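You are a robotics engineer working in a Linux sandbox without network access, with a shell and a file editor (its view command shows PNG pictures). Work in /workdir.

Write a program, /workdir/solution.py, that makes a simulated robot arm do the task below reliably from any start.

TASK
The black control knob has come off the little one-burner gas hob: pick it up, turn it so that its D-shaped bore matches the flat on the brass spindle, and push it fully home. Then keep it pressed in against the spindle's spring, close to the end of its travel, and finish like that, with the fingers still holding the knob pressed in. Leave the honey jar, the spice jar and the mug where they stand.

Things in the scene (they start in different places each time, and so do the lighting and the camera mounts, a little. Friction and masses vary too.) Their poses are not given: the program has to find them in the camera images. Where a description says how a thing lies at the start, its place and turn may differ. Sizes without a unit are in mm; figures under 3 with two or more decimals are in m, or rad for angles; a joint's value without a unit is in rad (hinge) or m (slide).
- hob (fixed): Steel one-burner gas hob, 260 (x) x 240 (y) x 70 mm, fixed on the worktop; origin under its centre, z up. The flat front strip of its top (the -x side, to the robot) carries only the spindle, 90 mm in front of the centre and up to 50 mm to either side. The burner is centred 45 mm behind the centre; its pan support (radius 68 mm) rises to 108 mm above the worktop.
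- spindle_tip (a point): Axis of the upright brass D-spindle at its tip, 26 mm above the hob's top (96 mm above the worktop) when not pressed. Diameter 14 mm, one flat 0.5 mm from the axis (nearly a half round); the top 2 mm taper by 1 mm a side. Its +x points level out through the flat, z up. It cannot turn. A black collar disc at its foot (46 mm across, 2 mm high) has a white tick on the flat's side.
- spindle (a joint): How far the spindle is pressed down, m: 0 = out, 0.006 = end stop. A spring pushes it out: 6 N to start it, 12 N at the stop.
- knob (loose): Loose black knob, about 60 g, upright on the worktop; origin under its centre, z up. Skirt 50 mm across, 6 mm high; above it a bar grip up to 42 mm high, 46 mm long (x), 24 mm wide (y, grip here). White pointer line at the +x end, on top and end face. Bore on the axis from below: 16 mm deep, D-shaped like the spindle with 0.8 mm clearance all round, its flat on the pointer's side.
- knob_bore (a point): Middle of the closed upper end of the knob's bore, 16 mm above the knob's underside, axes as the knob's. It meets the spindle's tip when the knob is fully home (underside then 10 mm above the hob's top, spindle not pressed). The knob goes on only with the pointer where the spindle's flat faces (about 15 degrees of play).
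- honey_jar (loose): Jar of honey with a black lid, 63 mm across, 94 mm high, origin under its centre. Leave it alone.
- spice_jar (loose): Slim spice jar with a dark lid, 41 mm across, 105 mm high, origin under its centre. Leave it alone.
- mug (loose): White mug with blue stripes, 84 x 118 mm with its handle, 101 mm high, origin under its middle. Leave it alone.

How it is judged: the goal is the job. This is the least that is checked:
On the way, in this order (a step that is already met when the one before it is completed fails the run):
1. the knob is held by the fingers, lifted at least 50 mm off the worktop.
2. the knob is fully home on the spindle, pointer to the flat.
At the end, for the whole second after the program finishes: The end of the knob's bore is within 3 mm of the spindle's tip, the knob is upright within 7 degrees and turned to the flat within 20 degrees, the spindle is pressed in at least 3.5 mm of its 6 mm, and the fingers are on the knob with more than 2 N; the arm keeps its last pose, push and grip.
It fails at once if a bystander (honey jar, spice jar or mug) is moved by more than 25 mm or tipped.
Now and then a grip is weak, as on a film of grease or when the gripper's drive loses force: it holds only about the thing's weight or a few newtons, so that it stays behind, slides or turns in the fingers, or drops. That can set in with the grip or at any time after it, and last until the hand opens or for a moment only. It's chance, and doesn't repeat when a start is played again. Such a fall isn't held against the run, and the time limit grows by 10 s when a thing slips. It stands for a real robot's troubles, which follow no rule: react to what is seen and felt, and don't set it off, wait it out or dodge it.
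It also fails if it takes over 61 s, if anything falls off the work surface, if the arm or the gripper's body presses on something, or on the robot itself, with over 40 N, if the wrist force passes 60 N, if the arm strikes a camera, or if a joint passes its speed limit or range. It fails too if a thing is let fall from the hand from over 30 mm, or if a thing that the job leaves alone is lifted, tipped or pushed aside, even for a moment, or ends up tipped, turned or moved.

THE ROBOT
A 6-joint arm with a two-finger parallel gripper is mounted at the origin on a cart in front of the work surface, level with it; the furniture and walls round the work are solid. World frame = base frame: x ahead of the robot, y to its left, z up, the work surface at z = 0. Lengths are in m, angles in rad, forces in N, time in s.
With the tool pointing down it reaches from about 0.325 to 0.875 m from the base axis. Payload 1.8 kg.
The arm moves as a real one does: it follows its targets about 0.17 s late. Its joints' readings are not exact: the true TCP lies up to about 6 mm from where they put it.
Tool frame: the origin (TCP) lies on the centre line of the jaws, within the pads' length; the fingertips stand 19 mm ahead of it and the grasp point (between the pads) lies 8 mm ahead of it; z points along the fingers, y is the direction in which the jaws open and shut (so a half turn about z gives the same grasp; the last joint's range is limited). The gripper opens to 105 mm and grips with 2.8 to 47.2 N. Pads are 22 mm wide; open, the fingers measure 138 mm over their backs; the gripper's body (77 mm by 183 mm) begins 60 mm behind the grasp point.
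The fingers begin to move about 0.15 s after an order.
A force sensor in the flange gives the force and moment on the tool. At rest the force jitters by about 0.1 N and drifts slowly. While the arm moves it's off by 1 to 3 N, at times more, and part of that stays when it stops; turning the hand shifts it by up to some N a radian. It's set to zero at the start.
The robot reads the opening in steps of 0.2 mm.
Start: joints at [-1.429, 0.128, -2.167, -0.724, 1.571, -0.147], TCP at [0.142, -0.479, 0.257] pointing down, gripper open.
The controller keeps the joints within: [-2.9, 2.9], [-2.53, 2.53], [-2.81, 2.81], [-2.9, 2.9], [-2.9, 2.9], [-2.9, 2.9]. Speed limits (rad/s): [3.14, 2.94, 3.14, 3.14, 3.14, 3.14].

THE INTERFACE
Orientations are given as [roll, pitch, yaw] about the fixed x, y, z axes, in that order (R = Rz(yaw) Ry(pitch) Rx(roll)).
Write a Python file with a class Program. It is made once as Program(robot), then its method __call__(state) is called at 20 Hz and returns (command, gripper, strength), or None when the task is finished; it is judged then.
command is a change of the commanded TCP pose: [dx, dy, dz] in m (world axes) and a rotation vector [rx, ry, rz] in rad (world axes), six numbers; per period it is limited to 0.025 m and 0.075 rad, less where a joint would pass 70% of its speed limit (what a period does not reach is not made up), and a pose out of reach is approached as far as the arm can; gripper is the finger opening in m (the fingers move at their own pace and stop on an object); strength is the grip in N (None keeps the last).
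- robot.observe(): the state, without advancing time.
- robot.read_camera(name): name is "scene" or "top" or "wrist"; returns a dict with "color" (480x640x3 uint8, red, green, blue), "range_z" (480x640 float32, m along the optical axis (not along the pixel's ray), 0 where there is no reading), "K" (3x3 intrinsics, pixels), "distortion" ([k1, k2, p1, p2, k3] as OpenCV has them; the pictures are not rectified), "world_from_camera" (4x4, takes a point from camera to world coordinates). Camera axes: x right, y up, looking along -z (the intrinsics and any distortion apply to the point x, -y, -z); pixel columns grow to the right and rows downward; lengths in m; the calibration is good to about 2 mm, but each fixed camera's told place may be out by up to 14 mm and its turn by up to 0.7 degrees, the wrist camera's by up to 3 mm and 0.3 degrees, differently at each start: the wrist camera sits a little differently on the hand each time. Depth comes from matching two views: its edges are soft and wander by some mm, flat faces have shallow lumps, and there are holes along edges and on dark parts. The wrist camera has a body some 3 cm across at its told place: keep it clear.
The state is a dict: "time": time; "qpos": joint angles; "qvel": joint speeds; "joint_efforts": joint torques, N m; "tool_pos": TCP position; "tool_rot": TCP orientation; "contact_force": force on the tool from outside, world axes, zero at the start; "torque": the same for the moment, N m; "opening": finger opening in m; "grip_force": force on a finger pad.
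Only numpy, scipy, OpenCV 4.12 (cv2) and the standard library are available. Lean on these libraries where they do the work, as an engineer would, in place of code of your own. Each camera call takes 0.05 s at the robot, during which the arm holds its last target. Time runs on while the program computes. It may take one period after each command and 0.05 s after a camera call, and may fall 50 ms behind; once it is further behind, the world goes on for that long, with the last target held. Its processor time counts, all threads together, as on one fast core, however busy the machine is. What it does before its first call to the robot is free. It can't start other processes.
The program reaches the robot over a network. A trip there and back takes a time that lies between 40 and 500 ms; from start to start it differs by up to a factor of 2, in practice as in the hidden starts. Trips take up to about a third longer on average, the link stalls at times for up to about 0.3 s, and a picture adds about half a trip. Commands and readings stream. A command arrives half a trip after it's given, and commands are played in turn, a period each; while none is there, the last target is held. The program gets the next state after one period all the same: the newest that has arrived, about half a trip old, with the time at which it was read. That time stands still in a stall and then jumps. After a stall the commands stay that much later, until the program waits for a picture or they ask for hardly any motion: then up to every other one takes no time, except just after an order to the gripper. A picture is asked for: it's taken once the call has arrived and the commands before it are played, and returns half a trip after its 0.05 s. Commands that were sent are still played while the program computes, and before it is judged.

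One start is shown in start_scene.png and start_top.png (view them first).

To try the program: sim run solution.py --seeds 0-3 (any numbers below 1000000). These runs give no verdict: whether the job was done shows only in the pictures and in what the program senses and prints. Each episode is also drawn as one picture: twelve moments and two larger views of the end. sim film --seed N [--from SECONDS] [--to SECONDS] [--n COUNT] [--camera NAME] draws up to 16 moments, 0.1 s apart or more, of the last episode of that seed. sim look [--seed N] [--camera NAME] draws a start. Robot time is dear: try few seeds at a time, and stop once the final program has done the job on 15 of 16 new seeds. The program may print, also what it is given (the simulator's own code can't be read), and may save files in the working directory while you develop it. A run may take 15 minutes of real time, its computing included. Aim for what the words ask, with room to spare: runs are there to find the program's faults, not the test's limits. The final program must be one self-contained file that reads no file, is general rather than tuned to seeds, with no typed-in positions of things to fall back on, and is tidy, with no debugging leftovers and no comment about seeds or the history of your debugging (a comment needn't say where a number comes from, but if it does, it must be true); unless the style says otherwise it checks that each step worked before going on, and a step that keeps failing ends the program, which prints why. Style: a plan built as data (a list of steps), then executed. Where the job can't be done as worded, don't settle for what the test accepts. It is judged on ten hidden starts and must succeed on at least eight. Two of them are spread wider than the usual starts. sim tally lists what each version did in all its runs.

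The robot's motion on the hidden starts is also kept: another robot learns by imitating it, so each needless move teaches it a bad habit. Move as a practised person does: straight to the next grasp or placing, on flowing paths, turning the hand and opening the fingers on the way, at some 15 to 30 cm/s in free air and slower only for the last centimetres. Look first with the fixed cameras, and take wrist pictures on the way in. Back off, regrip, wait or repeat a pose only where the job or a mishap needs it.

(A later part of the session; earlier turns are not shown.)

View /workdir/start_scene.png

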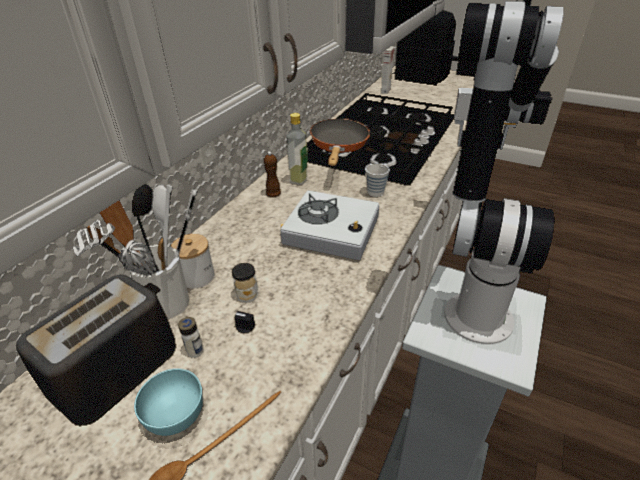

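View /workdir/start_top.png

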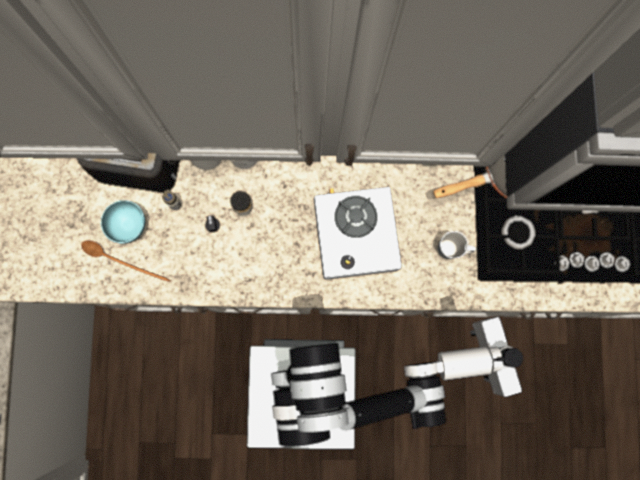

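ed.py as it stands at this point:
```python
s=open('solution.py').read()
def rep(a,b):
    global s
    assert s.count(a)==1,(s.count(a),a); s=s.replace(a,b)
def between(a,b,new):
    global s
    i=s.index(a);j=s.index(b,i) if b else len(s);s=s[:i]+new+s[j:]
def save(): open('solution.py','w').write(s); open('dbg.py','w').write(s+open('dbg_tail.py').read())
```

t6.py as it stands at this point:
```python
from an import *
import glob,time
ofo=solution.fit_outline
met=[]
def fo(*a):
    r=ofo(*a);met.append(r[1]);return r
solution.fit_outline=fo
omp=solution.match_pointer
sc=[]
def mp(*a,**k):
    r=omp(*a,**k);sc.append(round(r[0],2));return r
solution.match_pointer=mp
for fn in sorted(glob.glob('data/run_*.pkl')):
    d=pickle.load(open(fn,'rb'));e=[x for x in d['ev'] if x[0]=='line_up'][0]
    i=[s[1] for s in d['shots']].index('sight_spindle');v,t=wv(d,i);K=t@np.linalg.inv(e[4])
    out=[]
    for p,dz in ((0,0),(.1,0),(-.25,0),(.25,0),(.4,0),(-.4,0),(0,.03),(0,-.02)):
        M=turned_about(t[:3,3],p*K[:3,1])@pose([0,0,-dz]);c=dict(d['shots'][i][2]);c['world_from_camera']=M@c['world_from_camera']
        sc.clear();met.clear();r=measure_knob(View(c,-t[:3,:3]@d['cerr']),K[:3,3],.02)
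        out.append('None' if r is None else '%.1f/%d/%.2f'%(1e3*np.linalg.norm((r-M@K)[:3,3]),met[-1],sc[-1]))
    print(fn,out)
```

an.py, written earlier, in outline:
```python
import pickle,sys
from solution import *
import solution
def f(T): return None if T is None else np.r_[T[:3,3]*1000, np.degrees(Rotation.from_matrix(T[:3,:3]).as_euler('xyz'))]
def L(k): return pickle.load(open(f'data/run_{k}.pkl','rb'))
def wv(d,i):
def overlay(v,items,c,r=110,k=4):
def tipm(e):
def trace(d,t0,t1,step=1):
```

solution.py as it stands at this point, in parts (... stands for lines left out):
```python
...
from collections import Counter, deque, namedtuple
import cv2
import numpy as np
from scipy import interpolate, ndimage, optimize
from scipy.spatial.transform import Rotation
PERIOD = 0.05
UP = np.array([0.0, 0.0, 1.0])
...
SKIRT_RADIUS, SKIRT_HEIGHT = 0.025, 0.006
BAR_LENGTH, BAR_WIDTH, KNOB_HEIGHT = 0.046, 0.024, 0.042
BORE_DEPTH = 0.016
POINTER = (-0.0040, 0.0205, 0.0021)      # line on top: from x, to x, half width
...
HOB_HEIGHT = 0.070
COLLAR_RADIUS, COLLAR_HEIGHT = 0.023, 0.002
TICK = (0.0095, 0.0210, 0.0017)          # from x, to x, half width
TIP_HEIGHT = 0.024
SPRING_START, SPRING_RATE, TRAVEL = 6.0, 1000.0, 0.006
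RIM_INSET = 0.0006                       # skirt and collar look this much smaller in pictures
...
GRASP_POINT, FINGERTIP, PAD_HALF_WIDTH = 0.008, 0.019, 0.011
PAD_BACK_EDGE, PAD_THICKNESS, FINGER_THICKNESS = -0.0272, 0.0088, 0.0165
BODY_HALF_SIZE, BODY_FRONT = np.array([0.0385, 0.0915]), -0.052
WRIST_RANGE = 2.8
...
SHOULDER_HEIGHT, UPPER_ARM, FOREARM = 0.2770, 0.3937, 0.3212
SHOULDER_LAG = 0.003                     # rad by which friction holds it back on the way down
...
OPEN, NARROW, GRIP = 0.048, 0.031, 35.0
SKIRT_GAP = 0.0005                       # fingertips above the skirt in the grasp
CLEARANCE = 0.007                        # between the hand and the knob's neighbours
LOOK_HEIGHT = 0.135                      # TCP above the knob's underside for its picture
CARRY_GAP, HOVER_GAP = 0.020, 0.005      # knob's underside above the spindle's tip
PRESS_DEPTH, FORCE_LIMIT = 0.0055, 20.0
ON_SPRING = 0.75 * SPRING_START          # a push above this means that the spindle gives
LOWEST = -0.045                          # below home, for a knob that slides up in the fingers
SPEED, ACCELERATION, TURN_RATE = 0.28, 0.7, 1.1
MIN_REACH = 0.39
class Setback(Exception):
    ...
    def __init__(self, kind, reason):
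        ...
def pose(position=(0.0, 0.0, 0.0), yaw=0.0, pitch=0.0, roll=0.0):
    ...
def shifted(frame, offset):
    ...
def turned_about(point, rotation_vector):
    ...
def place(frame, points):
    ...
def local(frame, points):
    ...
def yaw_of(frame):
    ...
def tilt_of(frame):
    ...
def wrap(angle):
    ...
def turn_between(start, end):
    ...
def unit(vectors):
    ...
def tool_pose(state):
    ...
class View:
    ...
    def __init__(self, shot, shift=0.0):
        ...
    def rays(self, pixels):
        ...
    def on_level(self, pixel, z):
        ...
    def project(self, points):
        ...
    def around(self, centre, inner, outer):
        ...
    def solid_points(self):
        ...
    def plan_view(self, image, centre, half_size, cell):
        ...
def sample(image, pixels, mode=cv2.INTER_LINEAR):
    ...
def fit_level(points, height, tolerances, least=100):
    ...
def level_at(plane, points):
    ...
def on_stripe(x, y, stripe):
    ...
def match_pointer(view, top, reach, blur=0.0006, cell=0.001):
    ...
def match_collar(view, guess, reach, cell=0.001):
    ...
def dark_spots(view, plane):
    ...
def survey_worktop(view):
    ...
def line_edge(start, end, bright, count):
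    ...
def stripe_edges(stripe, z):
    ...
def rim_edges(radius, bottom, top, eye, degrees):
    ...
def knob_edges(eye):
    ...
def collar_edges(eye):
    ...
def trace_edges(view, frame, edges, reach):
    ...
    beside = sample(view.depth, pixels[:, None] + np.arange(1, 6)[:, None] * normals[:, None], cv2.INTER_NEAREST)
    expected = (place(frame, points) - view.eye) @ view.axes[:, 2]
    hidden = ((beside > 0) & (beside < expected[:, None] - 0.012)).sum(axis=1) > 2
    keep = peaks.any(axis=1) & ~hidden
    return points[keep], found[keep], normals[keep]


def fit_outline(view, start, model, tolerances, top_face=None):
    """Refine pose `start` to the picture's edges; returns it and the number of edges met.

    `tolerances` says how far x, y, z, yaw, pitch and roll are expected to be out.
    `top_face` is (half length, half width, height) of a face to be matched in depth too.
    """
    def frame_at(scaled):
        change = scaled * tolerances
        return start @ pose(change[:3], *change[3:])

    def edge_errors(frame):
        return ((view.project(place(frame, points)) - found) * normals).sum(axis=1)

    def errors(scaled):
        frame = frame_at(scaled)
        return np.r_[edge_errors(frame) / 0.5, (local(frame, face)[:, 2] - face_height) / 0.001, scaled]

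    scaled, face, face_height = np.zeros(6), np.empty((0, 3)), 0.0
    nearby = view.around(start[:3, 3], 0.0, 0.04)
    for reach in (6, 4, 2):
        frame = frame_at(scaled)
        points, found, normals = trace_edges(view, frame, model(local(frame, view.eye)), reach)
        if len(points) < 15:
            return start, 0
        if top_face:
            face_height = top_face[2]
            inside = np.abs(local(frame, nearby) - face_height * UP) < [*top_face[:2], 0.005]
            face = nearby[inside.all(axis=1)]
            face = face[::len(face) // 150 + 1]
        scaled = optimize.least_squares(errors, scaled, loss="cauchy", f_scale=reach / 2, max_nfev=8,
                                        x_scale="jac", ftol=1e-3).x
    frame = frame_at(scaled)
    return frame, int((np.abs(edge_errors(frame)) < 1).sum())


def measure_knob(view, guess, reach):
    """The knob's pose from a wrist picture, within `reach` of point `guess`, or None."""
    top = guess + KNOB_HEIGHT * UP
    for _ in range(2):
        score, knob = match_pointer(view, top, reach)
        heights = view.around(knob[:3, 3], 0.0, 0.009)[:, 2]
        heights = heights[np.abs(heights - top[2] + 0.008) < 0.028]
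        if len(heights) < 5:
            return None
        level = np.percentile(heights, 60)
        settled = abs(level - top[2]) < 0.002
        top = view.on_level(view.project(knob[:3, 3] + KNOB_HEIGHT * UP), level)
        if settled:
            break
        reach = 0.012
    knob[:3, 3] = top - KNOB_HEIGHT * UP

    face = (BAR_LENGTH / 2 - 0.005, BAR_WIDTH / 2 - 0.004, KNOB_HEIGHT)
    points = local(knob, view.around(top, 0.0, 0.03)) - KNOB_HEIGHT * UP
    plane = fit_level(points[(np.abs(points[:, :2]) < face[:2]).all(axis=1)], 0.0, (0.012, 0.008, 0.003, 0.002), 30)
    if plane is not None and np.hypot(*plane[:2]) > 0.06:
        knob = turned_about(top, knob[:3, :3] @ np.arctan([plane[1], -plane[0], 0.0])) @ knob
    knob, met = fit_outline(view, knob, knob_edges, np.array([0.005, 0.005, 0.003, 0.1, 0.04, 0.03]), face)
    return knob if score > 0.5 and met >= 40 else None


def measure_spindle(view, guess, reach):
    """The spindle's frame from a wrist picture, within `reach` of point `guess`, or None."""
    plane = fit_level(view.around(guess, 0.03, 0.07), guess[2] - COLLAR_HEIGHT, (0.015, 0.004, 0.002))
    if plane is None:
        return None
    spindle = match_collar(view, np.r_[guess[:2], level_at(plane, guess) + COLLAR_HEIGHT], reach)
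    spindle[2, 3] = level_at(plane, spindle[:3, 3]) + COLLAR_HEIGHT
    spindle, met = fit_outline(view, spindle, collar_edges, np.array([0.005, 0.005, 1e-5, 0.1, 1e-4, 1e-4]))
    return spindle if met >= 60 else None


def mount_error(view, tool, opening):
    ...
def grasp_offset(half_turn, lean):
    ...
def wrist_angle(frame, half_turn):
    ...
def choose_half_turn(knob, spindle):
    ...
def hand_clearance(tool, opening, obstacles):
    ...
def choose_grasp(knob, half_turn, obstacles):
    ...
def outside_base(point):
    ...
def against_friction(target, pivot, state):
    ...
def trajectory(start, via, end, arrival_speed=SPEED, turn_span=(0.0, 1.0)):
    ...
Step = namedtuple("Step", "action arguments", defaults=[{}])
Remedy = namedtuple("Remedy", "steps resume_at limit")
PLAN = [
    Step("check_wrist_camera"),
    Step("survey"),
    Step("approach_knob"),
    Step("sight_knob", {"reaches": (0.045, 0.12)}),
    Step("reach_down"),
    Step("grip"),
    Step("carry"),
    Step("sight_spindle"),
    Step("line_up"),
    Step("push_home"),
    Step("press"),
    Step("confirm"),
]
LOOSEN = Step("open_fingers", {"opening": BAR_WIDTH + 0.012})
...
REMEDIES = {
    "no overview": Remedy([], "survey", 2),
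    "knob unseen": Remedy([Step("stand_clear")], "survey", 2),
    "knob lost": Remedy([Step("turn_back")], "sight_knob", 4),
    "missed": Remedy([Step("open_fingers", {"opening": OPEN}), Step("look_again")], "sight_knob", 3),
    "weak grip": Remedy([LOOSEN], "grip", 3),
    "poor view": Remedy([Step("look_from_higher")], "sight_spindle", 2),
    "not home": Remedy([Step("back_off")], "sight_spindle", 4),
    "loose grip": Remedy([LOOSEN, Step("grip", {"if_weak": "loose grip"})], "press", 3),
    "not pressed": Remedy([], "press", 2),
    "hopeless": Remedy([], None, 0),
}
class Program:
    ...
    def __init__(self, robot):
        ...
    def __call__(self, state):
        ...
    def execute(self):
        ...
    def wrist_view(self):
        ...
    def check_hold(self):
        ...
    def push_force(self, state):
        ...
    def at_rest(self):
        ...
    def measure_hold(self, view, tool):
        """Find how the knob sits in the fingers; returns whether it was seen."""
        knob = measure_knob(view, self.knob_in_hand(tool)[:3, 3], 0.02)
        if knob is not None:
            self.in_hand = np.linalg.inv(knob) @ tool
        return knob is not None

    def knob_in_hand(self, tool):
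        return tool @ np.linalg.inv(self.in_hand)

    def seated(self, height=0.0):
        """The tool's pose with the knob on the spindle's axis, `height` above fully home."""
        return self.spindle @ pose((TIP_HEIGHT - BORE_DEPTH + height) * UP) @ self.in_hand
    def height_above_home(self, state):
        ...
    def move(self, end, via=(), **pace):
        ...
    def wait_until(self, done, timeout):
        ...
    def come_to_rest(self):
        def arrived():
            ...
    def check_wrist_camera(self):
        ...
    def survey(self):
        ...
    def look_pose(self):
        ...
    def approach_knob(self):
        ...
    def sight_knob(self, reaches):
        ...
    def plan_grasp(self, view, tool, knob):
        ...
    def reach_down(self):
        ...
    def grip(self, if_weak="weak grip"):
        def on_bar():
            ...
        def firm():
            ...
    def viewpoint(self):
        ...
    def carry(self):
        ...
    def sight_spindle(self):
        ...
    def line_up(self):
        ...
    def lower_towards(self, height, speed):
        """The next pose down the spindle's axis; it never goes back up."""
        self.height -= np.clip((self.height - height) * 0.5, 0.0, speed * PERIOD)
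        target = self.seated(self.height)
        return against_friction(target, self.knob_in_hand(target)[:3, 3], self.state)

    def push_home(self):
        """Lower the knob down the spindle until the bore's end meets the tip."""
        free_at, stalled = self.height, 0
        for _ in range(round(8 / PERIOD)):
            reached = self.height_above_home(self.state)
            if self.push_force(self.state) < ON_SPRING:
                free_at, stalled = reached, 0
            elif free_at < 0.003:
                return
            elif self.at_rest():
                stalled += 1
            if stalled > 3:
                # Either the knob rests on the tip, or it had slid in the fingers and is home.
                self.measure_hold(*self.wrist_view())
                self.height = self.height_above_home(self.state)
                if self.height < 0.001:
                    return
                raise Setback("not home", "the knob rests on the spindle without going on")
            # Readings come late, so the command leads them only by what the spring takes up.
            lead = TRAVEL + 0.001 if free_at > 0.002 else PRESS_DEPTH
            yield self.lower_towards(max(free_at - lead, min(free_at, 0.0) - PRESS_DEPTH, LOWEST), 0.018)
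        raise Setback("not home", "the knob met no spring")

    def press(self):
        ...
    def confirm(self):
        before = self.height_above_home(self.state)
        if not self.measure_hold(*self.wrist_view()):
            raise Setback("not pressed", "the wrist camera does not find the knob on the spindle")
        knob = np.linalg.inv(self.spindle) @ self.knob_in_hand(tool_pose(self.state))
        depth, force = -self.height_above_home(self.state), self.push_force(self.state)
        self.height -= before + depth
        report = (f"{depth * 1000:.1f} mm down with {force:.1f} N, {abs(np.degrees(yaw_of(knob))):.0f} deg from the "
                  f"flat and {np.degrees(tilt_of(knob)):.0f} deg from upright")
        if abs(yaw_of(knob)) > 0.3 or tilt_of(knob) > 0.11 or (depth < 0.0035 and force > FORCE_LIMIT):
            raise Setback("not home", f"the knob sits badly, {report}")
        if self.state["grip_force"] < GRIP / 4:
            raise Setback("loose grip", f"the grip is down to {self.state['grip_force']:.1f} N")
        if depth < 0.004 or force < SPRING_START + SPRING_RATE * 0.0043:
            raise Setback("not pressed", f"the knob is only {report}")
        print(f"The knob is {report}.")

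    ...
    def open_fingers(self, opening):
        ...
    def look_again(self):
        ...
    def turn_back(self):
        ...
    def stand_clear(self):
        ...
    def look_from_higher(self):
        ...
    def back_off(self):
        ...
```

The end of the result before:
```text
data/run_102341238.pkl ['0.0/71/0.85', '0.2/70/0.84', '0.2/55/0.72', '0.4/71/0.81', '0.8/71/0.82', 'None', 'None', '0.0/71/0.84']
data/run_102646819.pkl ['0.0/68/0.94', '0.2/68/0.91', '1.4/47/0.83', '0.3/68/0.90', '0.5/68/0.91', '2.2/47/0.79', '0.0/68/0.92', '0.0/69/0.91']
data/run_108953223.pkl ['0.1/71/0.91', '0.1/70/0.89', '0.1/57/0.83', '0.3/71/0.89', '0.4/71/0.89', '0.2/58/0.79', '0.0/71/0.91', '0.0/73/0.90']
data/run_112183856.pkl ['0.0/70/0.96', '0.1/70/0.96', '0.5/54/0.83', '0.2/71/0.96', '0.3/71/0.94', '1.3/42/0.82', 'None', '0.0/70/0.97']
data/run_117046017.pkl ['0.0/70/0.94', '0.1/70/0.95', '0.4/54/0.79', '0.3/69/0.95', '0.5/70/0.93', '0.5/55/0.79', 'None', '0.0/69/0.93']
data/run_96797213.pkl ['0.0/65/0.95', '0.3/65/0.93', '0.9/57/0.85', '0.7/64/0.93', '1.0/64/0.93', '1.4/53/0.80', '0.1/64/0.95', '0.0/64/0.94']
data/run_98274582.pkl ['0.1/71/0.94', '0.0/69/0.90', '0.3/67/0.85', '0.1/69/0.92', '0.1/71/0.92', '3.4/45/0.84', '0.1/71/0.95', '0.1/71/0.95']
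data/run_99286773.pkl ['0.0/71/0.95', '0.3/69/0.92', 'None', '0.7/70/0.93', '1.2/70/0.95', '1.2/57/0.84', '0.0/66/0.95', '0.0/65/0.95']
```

```bash
cd /workdir; python3 - <<'E'
from ed import *
between("    if plane is not None and np.hypot(*plane[:2]) > 0.06:","def measure_spindle(",'''    tolerances = np.array([0.005, 0.005, 0.003, 0.1, 0.04, 0.03])
    if plane is not None and np.hypot(*plane[:2]) > 0.06:
        knob = turned_about(top, knob[:3, :3] @ np.arctan([plane[1], -plane[0], 0.0])) @ knob
        knob, _ = fit_outline(view, knob, knob_edges, tolerances, face, reaches=(12, 9))
    knob, met = fit_outline(view, knob, knob_edges, tolerances, face)
    return knob if score > 0.5 and met >= 40 else None


''')
rep("def fit_outline(view, start, model, tolerances, top_face=None):","def fit_outline(view, start, model, tolerances, top_face=None, reaches=(6, 4, 2)):")
rep("    for reach in (6, 4, 2):","    for reach in reaches:")
between("        knob = measure_knob(view, self.knob_in_hand(tool)[:3, 3], 0.02)","    def knob_in_hand(",'''        for slide in (0.0, 0.02, -0.02):
            knob = measure_knob(view, self.knob_in_hand(tool)[:3, 3] - slide * UP, 0.02)
            if knob is not None:
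                self.in_hand = np.linalg.inv(knob) @ tool
                return True
        return False

''')
rep('''            lead = TRAVEL + 0.001 if free_at > 0.002 else PRESS_DEPTH
            yield self.lower_towards(max(free_at - lead, min(free_at, 0.0) - PRESS_DEPTH, LOWEST), 0.018)''',
'''            floor = max(free_at - TRAVEL - 0.001, min(free_at, 0.0) - PRESS_DEPTH, LOWEST)
            yield self.lower_towards(floor, 0.018)''')
rep('''        return against_friction(target, self.knob_in_hand(target)[:3, 3], self.state)
''','''        target = against_friction(target, self.knob_in_hand(target)[:3, 3], self.state)
        return part_way(self.command, target, 0.002, 0.01)
''')
rep("def unit(",'''def part_way(start, end, distance, angle):
    """The pose on the way from `start` to `end` that is at most `distance` and `angle` on."""
    shift, turn = end[:3, 3] - start[:3, 3], turn_between(start, end)
    share = 1 / max(1.0, np.linalg.norm(shift) / distance, np.linalg.norm(turn) / angle)
    return shifted(turned_about(start[:3, 3], share * turn) @ start, share * shift)


def unit(''')
rep("if abs(yaw_of(knob)) > 0.3 or tilt_of(knob) > 0.11 or (depth < 0.0035 and force > FORCE_LIMIT):","jammed = depth < 0.0035 and force > FORCE_LIMIT\n        if jammed or depth > TRAVEL + 0.0025 or abs(yaw_of(knob)) > 0.3 or tilt_of(knob) > 0.11:")
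save()
E
python3 t6.py
cat > inj_tail.py <<'E'

_P2=Program
class Program(_P2):
    def __init__(s,r):
        super().__init__(r);s.left=None;s.n=0;s.done=False
    def __call__(s,st):
        if MODE=='offset' and s.cur=='carry' and not s.done:
            s.done=True;f=s.line_up
            def g():
                s.line_up=f;s.spindle=shifted(s.spindle,[.002,.003,0]);return f()
            s.line_up=g
        r=super().__call__(st)
        if r is None: return r
        c,o,g=r
        if s.cur==STEP: s.n+=1
        if MODE=='drop':
            if s.left is None and s.cur==STEP and (s.n>=ARG if ARG>=1 else np.linalg.norm(s.command[:2,3]-s.spindle[:2,3])<ARG): s.left=HOLD;print('inject',st['time'])
            if s.left: s.left-=1;o=.03
        if MODE=='weak':
            if s.n>=ARG and not s.done:
                g=2.8
                if o>.03: s.done=True
        return c,o,g
E
inj(){ (cat dbg.py; echo "MODE,STEP,ARG,HOLD=$1"; cat inj_tail.py) > inj.py; echo "== $1"; sim run inj.py --seeds $2 | grep -v '^1 run'; }
declare -f inj > inj.sh
inj "'drop','carry',1,12" 101; inj "'drop','carry',.26,4" 122; inj "'offset','',0,0" 100; inj "'weak','push_home',5,0" 123
```

```text
== 'drop','carry',1,12
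seed 101: stopped at 35.68 s: the force at the wrist passed 60 N (35.68 s, 0.45 s of it while the program computed)
  peaks (forces smoothed over 0.04 s; joint_speed as a share of its limit): {'wrist_N': 60.76, 'joint_speed': 0.7}
  printed:
    inject 6.2667
    7.4 s, carry: the knob slipped out of the fingers; recovering.
    23.1 s, push_home: the knob met no spring; recovering.
seed 101 drawn, picture: /workdir/pics/film_25_101.png
== 'drop','carry',.26,4
seed 122: ran (25.07 s, 1.13 s of it while the program computed)
  peaks (forces smoothed over 0.04 s; joint_speed as a share of its limit): {'wrist_N': 1.77, 'joint_speed': 0.43}
  printed:
    inject 7.7833
    8.4 s, carry: the knob slipped out of the fingers; recovering.
    9.8 s, sight_knob: the wrist camera does not find the knob; recovering.
    16.4 s, sight_knob: the wrist camera does not find the knob; recovering.
    Giving up in sight_knob: the wrist camera does not find the knob.
    108069424 check_wrist_camera@0.0 survey@0.0 approach_knob@0.0 sight_knob@4.3 reach_down@4.7 grip@5.8 carry@6.3 turn_back@8.4 look_again@8.6 sight_knob@9.5 stand_clear@9.8 survey@12.8 approach_knob@12.8 sight_knob@16.1 stand_clear@16.4 survey@19.7 approach_knob@19.7 sight_knob@23.0
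    in_hand ([0.0, -0.0, 25.5], [-180.0, 0.0, 0.0]) F -0.6 h 41.3 grip 0.0
seed 122 drawn, picture: /workdir/pics/film_26_122.png
== 'offset','',0,0
seed 100: ran (13.93 s, 0.32 s of it while the program computed)
  peaks (forces smoothed over 0.04 s; joint_speed as a share of its limit): {'wrist_N': 12.78, 'joint_speed': 0.3}
  printed:
    The knob is 6.4 mm down with 11.6 N, 2 deg from the flat and 2 deg from upright.
    Done: the knob is home and held pressed in.
    102437671 check_wrist_camera@0.0 survey@0.0 approach_knob@0.0 sight_knob@3.6 reach_down@3.9 grip@5.0 carry@5.5 sight_spindle@7.2 line_up@7.4 push_home@8.6 press@10.7 confirm@12.2
    in_hand ([-3.53, 0.59, 24.0], [179.2, -1.8, 0.3]) F 11.3 h -6.2 grip 16.5
seed 100 drawn, picture: /workdir/pics/film_27_100.png
== 'weak','push_home',5,0
seed 123: ran (21.09 s, 0.53 s of it while the program computed)
  peaks (forces smoothed over 0.04 s; joint_speed as a share of its limit): {'wrist_N': 24.35, 'joint_speed': 0.25}
  printed:
    14.1 s, confirm: the grip is down to 6.6 N; recovering.
    15.6 s, confirm: the knob is only 4.6 mm down with 9.5 N, 0 deg from the flat and 1 deg from upright; recovering.
    The knob is 6.4 mm down with 21.1 N, 0 deg from the flat and 5 deg from upright.
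    Done: the knob is home and held pressed in.
    111100521 check_wrist_camera@0.0 survey@0.0 approach_knob@0.0 sight_knob@4.5 reach_down@4.8 grip@5.9 carry@6.5 sight_spindle@9.0 line_up@9.3 push_home@10.5 press@12.1 confirm@13.8 open_fingers@14.1 grip@14.6 press@15.1 confirm@15.3 press@15.6 confirm@19.3
    in_hand ([-8.92, 0.54, 23.37], [179.4, -3.9, -0.4]) F 22.3 h -6.4 grip 12.2
seed 123 drawn, picture: /workdir/pics/film_28_123.png
Traceback (most recent call last):
  File "/workdir/t6.py", line 19, in <module>
    sc.clear();met.clear();r=measure_knob(View(c,-t[:3,:3]@d['cerr']),K[:3,3],.02)
                             ~~~~~~~~~~~~^^^^^^^^^^^^^^^^^^^^^^^^^^^^^^^^^^^^^^^^^
  File "/workdir/solution.py", line 401, in measure_knob
    knob, _ = fit_outline(view, knob, knob_edges, tolerances, face, reaches=(12, 9))
              ~~~~~~~~~~~^^^^^^^^^^^^^^^^^^^^^^^^^^^^^^^^^^^^^^^^^^^^^^^^^^^^^^^^^^^
TypeError: fo() got an unexpected keyword argument 'reaches'
```

View /workdir/pics/film_25_101.png

View /workdir/pics/film_26_122.png

```bash
cd /workdir; sed -i 's/def fo(\*a):/def fo(*a,**k):/; s/r=ofo(\*a)/r=ofo(*a,**k)/' t6.py; cat >> an.py <<'E'
def ktrace(d,t0,t1,step=1):
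    e=[x for x in d['ev'] if x[0]=='push_home'][0];inv=np.linalg.inv
    for n,st,c,o in d['log'][::step]:
        if t0<=st['time']<=t1:
            g=lambda T:(inv(e[3])@T@inv(e[4]))[:3,3]*1000-[0,0,8]
            print(n[:5],round(st['time'],2),g(c),g(tool_pose(st)),e[3][:3,:3].T@(st['contact_force']-e[5]),round(st['qpos'][2]*1000,1),round(st['opening']*1000,1),round(st['grip_force'],1))
E
python3 -c "
from an import *
d=L(102437671);ktrace(d,9,13,2)
for e in d['ev'][6:]: print(e[0],f(np.linalg.inv(e[4])))
d=L(111100521);ktrace(d,11.5,20,3)
for e in d['ev'][6:]: print(e[0],f(np.linalg.inv(e[4])))
"; sim film --seed 101 --from 8 --to 24 --camera wrist
```

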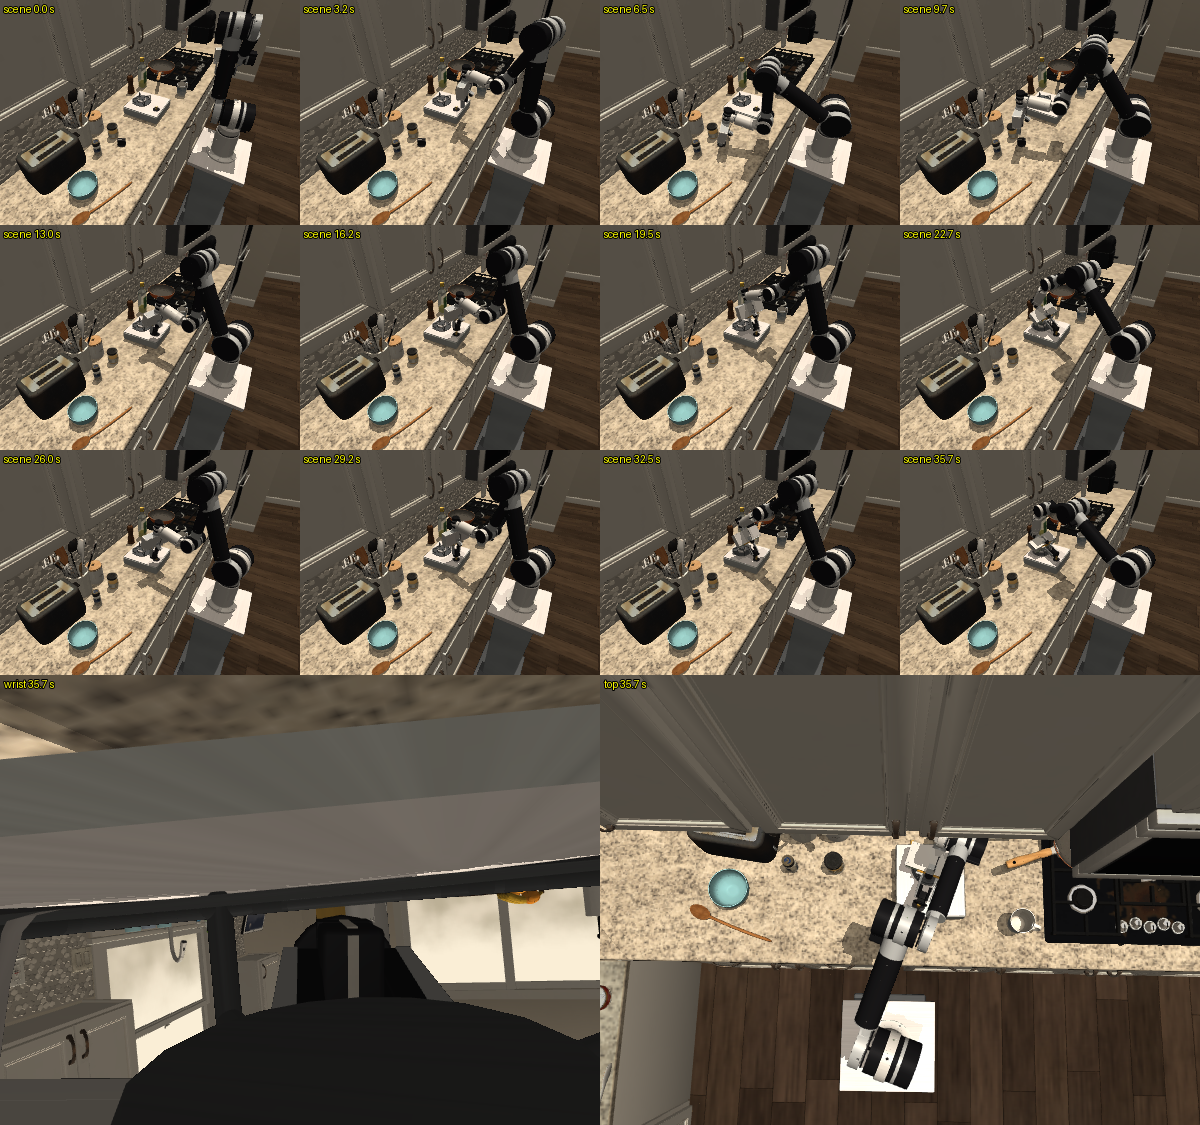

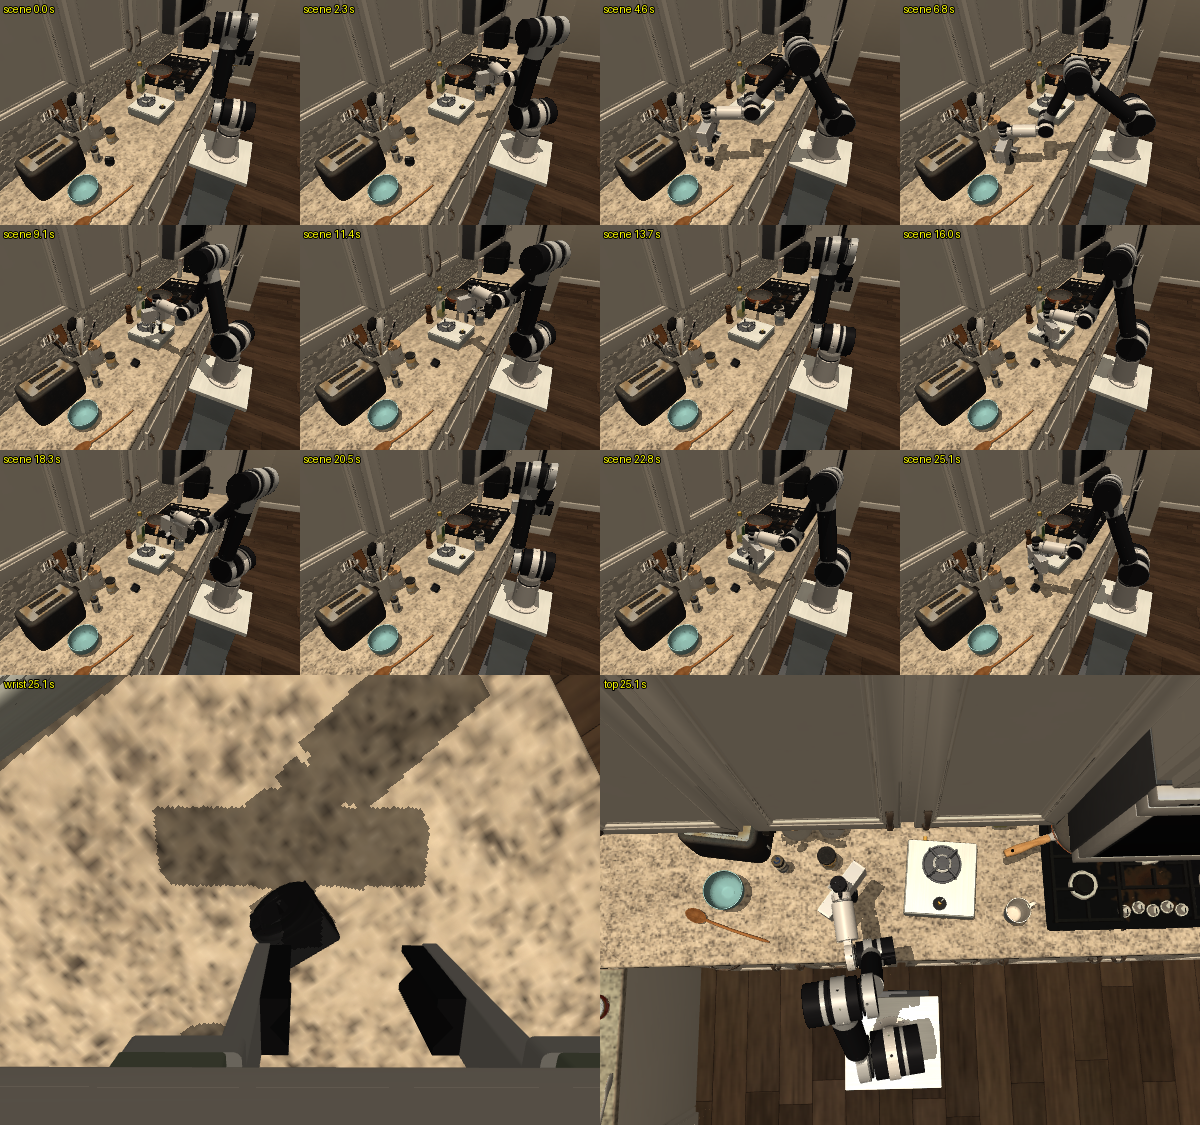

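```text
push_ 9.02 [-0.56 -0.01 11.21] [ 0.01 -0.36 17.89] [-0.14  0.13  0.42] -2376.8 23.9 16.5
push_ 9.12 [-0.57 -0.01  9.41] [-0.26 -0.35 15.83] [-0.51 -0.28 -0.18] -2376.8 23.9 16.5
push_ 9.22 [-0.57 -0.01  7.61] [ 0.09 -0.35 14.82] [ 0.49 -0.04  2.57] -2376.7 23.9 16.5
push_ 9.32 [-0.58 -0.01  5.83] [ 0.12 -0.34 13.37] [ 0.48 -0.44  2.12] -2376.7 23.9 16.5
push_ 9.42 [-0.58 -0.01  4.49] [ 0.27 -0.32 11.74] [-0.83  0.48  6.15] -2376.6 23.9 17.3
push_ 9.52 [-0.58 -0.01  4.16] [ 0.38 -0.32 10.1 ] [-1.11  0.82  7.23] -2376.6 23.9 16.8
push_ 9.62 [-0.58 -0.01  4.07] [ 0.52 -0.3   8.51] [-1.13  0.68  8.61] -2376.6 23.9 16.8
push_ 9.72 [-0.58 -0.01  4.05] [ 0.65 -0.32  7.11] [-1.23  0.44 10.31] -2376.5 23.9 16.7
push_ 9.82 [-0.58 -0.01  4.05] [ 0.66 -0.3   6.32] [-1.18  0.81 10.85] -2376.5 23.9 16.6
push_ 9.92 [-0.58 -0.01  3.15] [ 0.43 -1.36  5.58] [-0.3  -5.42 -0.49] -2376.7 23.9 15.6
push_ 10.02 [-0.59 -0.01  1.35] [ 0.27 -1.73  5.03] [ 0.48 -6.01  0.43] -2376.7 23.9 16.5
push_ 10.12 [-0.6  -0.01 -0.45] [ 0.25 -1.76  4.96] [ 0.56 -5.56  0.34] -2376.7 23.9 16.5
push_ 10.22 [-0.6  -0.01 -2.25] [ 0.11 -1.76  4.54] [ 0.38 -5.72  1.77] -2376.7 23.9 16.5
push_ 10.32 [-0.61 -0.01 -4.05] [ 0.17 -1.78  3.27] [ 0.12 -6.03  1.48] -2376.6 23.9 16.5
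push_ 10.42 [-0.61 -0.01 -5.85] [ 0.08 -1.79  1.41] [ 0.27 -6.57  2.17] -2376.7 23.9 16.5
push_ 10.52 [-0.61 -0.01 -6.88] [ 0.04 -1.8  -0.43] [ 1.29 -7.09  2.18] -2376.6 23.9 16.5
push_ 10.62 [-0.62 -0.01 -8.35] [ 0.04 -1.82 -2.21] [ 0.69 -6.74  2.45] -2376.6 23.9 16.5
press 10.72 [-0.62 -0.01 -9.93] [ 0.09 -1.81 -3.89] [-0.83 -7.    5.75] -2376.6 23.9 17.9
press 10.82 [ -0.63  -0.01 -10.7 ] [ 0.34 -1.8  -5.01] [-0.97 -7.25  7.03] -2376.6 23.9 16.7
press 10.92 [ -0.63  -0.01 -10.89] [ 0.56 -1.78 -6.06] [-1.8  -6.94  8.36] -2376.6 23.9 16.7
press 11.02 [ -0.63  -0.01 -10.92] [ 0.74 -1.8  -7.3 ] [-1.96 -6.76  9.36] -2376.5 23.9 16.7
press 11.12 [ -0.63  -0.01 -10.94] [ 0.79 -1.77 -8.38] [-1.39 -6.84 10.19] -2376.5 23.9 16.7
press 11.22 [ -0.63  -0.01 -11.04] [ 0.85 -1.8  -8.85] [-1.35 -6.47 10.56] -2376.5 23.9 16.6
press 11.32 [ -0.63  -0.01 -11.15] [ 0.9  -1.78 -8.93] [-1.55 -6.74 10.73] -2376.5 23.9 16.5
press 11.42 [ -0.63  -0.01 -11.17] [ 0.99 -1.78 -8.88] [-1.1  -6.69 10.91] -2376.5 23.9 16.5
press 11.52 [ -0.63  -0.01 -11.17] [ 1.   -1.77 -8.92] [-1.38 -6.61 10.61] -2376.5 23.9 16.5
press 11.62 [ -0.63  -0.01 -11.17] [ 0.99 -1.78 -9.03] [-1.32 -6.32 10.78] -2376.5 23.9 16.5
press 11.72 [ -0.63  -0.01 -11.23] [ 0.99 -1.76 -9.07] [-0.82 -6.51 10.79] -2376.5 23.9 16.5
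press 11.82 [ -0.63  -0.01 -11.87] [ 1.01 -1.78 -9.08] [-1.19 -6.54 10.72] -2376.4 23.9 16.5
press 11.92 [ -0.63  -0.01 -12.04] [ 1.   -1.77 -9.09] [-1.24 -6.39 10.42] -2376.5 23.9 16.5
press 12.02 [ -0.63  -0.01 -12.08] [ 1.07 -1.79 -9.03] [-1.31 -6.29 10.58] -2376.5 23.9 16.5
press 12.12 [ -0.63  -0.01 -12.08] [ 1.14 -1.77 -9.27] [-1.03 -6.69 11.  ] -2376.4 23.9 16.5
confi 12.22 [ -0.63  -0.01 -12.08] [ 1.13 -1.78 -9.69] [-0.59 -6.63 11.35] -2376.4 23.9 16.5
carry [   0.    -0.    25.5 -180.     0.     0. ]
sight_spindle [   0.    -0.    25.5 -180.     0.     0. ]
line_up [ -0.88   0.3   27.49 179.65  -0.66   2.58]
push_home [ -0.88   0.3   27.49 179.65  -0.66   2.58]
press [ -0.88   0.3   27.49 179.65  -0.66   2.58]
confirm [ -0.88   0.3   27.49 179.65  -0.66   2.58]
push_ 11.55 [-0.59 -0.08  1.19] [-0.17 -0.38  8.74] [-0.02 -0.15  0.43] -2253.7 23.9 2.8
push_ 11.7 [-0.59 -0.08 -1.49] [-0.21 -0.38  6.18] [ 0.28 -0.36  0.07] -2253.7 23.9 2.8
push_ 11.85 [-0.6  -0.08 -3.99] [-0.17 -0.37  3.72] [ 0.1  -0.04  0.1 ] -2253.7 23.9 2.8
push_ 12.0 [-0.61 -0.08 -6.4 ] [-0.21 -0.36  1.  ] [-0.3  -0.07  0.08] -2253.8 23.9 2.8
press 12.15 [-0.61 -0.08 -7.93] [ 0.39 -0.19 -0.91] [-0.38 -0.55  5.18] -2253.6 23.9 2.8
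press 12.3 [-0.62 -0.08 -8.87] [ 0.41 -0.19 -3.3 ] [ 0.03 -0.54  6.89] -2253.6 23.9 3.4
press 12.45 [-0.62 -0.08 -9.61] [ 0.43 -0.19 -5.2 ] [-0.55 -1.03  7.7 ] -2253.5 23.9 4.3
press 12.6 [-0.62 -0.08 -9.83] [ 0.49 -0.19 -6.47] [-1.58 -0.76  9.91] -2253.5 23.9 5.0
press 12.75 [-0.62 -0.08 -9.83] [ 0.95 -0.11 -7.07] [-2.77 -0.74 10.18] -2252.6 23.9 5.1
press 12.9 [-0.62 -0.08 -9.94] [ 0.96 -0.11 -7.57] [-2.94 -1.11 10.66] -2252.6 23.9 5.5
press 13.05 [ -0.62  -0.08 -10.01] [ 0.93 -0.1  -7.68] [-2.23 -0.91 10.88] -2252.6 23.9 5.5
press 13.2 [ -0.62  -0.08 -10.01] [ 0.94 -0.11 -7.67] [-2.34 -0.82 10.53] -2252.6 23.9 5.5
press 13.35 [ -0.62  -0.08 -10.67] [ 0.94 -0.12 -7.67] [-2.45 -1.   10.73] -2252.6 23.9 5.5
press 13.5 [ -0.62  -0.08 -10.78] [ 0.95 -0.11 -7.66] [-2.36 -1.08 10.38] -2252.6 23.9 5.5
press 13.65 [ -0.62  -0.08 -10.88] [ 0.91 -0.11 -7.81] [-1.85 -0.92 10.79] -2252.5 23.9 5.6
open_ 13.8 [ -0.62  -0.08 -10.97] [ 0.99 -0.11 -8.51] [-2.98 -0.91 10.97] -2251.6 23.9 6.1
open_ 14.33 [ -0.62  -0.08 -10.97] [ 1.03 -0.1  -8.62] [-4.66 -1.45 12.23] -2251.4 23.9 6.6
open_ 14.48 [ -0.62  -0.08 -10.97] [ 1.03 -0.02 -8.63] [-3.9  -0.06 11.33] -2251.4 23.9 39.6
grip 14.63 [ -0.62  -0.08 -10.97] [ 1.81 -0.47 -8.27] [-0.9  -1.99 10.75] -2250.2 34.0 4.7
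grip 14.78 [ -0.62  -0.08 -10.97] [ 1.94 -0.68 -8.23] [-0.96 -0.47 10.34] -2250.1 35.8 4.6
grip 14.93 [ -0.62  -0.08 -10.97] [ 1.95 -0.69 -8.23] [-0.84 -0.44 10.21] -2250.1 36.0 4.6
press 15.08 [  0.19   0.06 -11.12] [ 1.94 -0.64 -8.21] [-1.4 -0.9 10.9] -2250.1 23.9 45.8
press 15.23 [  0.19   0.06 -11.12] [ 1.98 -0.6  -8.2 ] [-0.26 -0.4  10.8 ] -2250.0 23.9 13.1
press 15.78 [  2.45   0.01 -10.48] [ 3.95 -0.42 -7.11] [-1.14 -2.07  9.23] -2246.2 23.9 11.1
press 15.93 [  2.45   0.01 -10.68] [ 3.96 -0.41 -7.1 ] [-1.17 -2.09  9.44] -2246.2 23.9 11.1
press 16.07 [  2.44   0.01 -10.74] [ 4.17 -0.4  -7.82] [-1.09 -2.63 10.38] -2245.0 23.9 11.3
press 16.23 [  2.44   0.01 -10.74] [ 4.68 -0.44 -8.01] [-0.93 -0.04 10.26] -2244.5 23.9 11.1
press 16.38 [  2.44   0.01 -10.78] [ 5.1  -0.45 -7.87] [-1.21  0.6  10.38] -2243.7 23.9 11.1
press 16.52 [  2.44   0.01 -10.78] [ 5.55 -0.42 -7.63] [-1.48 -0.35 10.04] -2242.9 23.9 11.1
press 16.68 [  2.43   0.01 -10.79] [ 5.85 -0.45 -7.46] [-1.05 -0.27  9.95] -2242.4 23.9 11.1
press 16.82 [  2.43   0.01 -11.93] [ 6.27 -0.42 -7.23] [-1.16 -0.55  9.86] -2241.6 23.9 11.1
press 16.98 [  2.42   0.01 -12.24] [ 6.61 -0.42 -7.04] [-1.05 -0.84  9.91] -2240.9 23.9 11.1
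press 17.12 [  2.42   0.01 -12.24] [ 6.93 -0.41 -6.89] [-1.08 -1.19  9.56] -2240.3 23.9 11.1
press 17.27 [  2.42   0.01 -12.24] [ 7.2  -0.4  -7.15] [-0.8  -0.97  9.72] -2239.4 23.9 11.2
press 17.43 [  2.42   0.01 -12.25] [ 7.29 -0.4  -7.44] [ 0.21 -0.9  10.05] -2238.7 23.9 11.1
press 17.57 [  2.41   0.   -12.29] [ 7.27 -0.42 -7.65] [-0.39 -1.13 10.02] -2237.7 23.9 11.1
press 17.73 [  2.41   0.   -12.34] [ 7.26 -0.42 -7.83] [-0.01 -0.73 10.49] -2236.8 23.9 11.1
press 17.88 [  2.41   0.   -12.35] [ 7.25 -0.43 -8.04] [-0.12 -1.07 10.48] -2235.7 23.9 11.2
press 18.02 [  2.4   0.  -12.4] [ 7.21 -0.43 -8.27] [ 0.11 -0.86 10.71] -2234.8 23.9 11.2
press 18.18 [  2.4   0.  -12.4] [ 7.17 -0.43 -8.49] [ 0.26 -0.93 11.02] -2233.7 23.9 11.2
press 18.32 [  2.39   0.   -12.41] [ 7.13 -0.42 -8.72] [ 0.21 -0.45 11.33] -2232.6 23.9 11.2
press 18.48 [  2.39   0.   -12.42] [ 7.1  -0.43 -8.95] [ 0.05 -1.02 12.11] -2231.4 23.9 11.4
press 18.62 [  2.38   0.   -12.43] [ 7.27 -0.42 -9.04] [-0.16 -1.19 14.25] -2230.1 23.9 11.5
press 18.77 [  2.38   0.   -12.43] [ 7.48 -0.41 -9.11] [-0.23 -1.77 14.89] -2228.6 23.9 11.4
press 18.93 [  2.37  -0.   -12.44] [ 7.71 -0.38 -9.2 ] [ 0.15 -2.12 16.8 ] -2226.8 23.9 11.6
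press 19.07 [  2.37  -0.   -12.45] [ 8.01 -0.37 -9.28] [ 0.1  -2.75 19.37] -2224.8 24.1 11.8
press 19.23 [  2.36  -0.   -12.46] [ 8.31 -0.35 -9.37] [-0.19 -3.21 21.26] -2222.7 24.1 12.0
carry [   0.    -0.    25.5 -180.     0.     0. ]
sight_spindle [   0.    -0.    25.5 -180.     0.     0. ]
line_up [  0.69   0.18  26.3  179.77  -0.5    0.12]
push_home [  0.69   0.18  26.3  179.77  -0.5    0.12]
press [  0.69   0.18  26.3  179.77  -0.5    0.12]
confirm [  0.69   0.18  26.3  179.77  -0.5    0.12]
open_fingers [ -0.14   0.32  23.95 179.5   -2.56  -0.24]
grip [ -0.14   0.32  23.95 179.5   -2.56  -0.24]
press [ -0.14   0.32  23.95 179.5   -2.56  -0.24]
confirm [ -0.14   0.32  23.95 179.5   -2.56  -0.24]
press [ -2.38   0.27  23.71 179.56  -1.52  -0.1 ]
confirm [ -2.38   0.27  23.71 179.56  -1.52  -0.1 ]
picture: /workdir/pics/part_0_101.png
```

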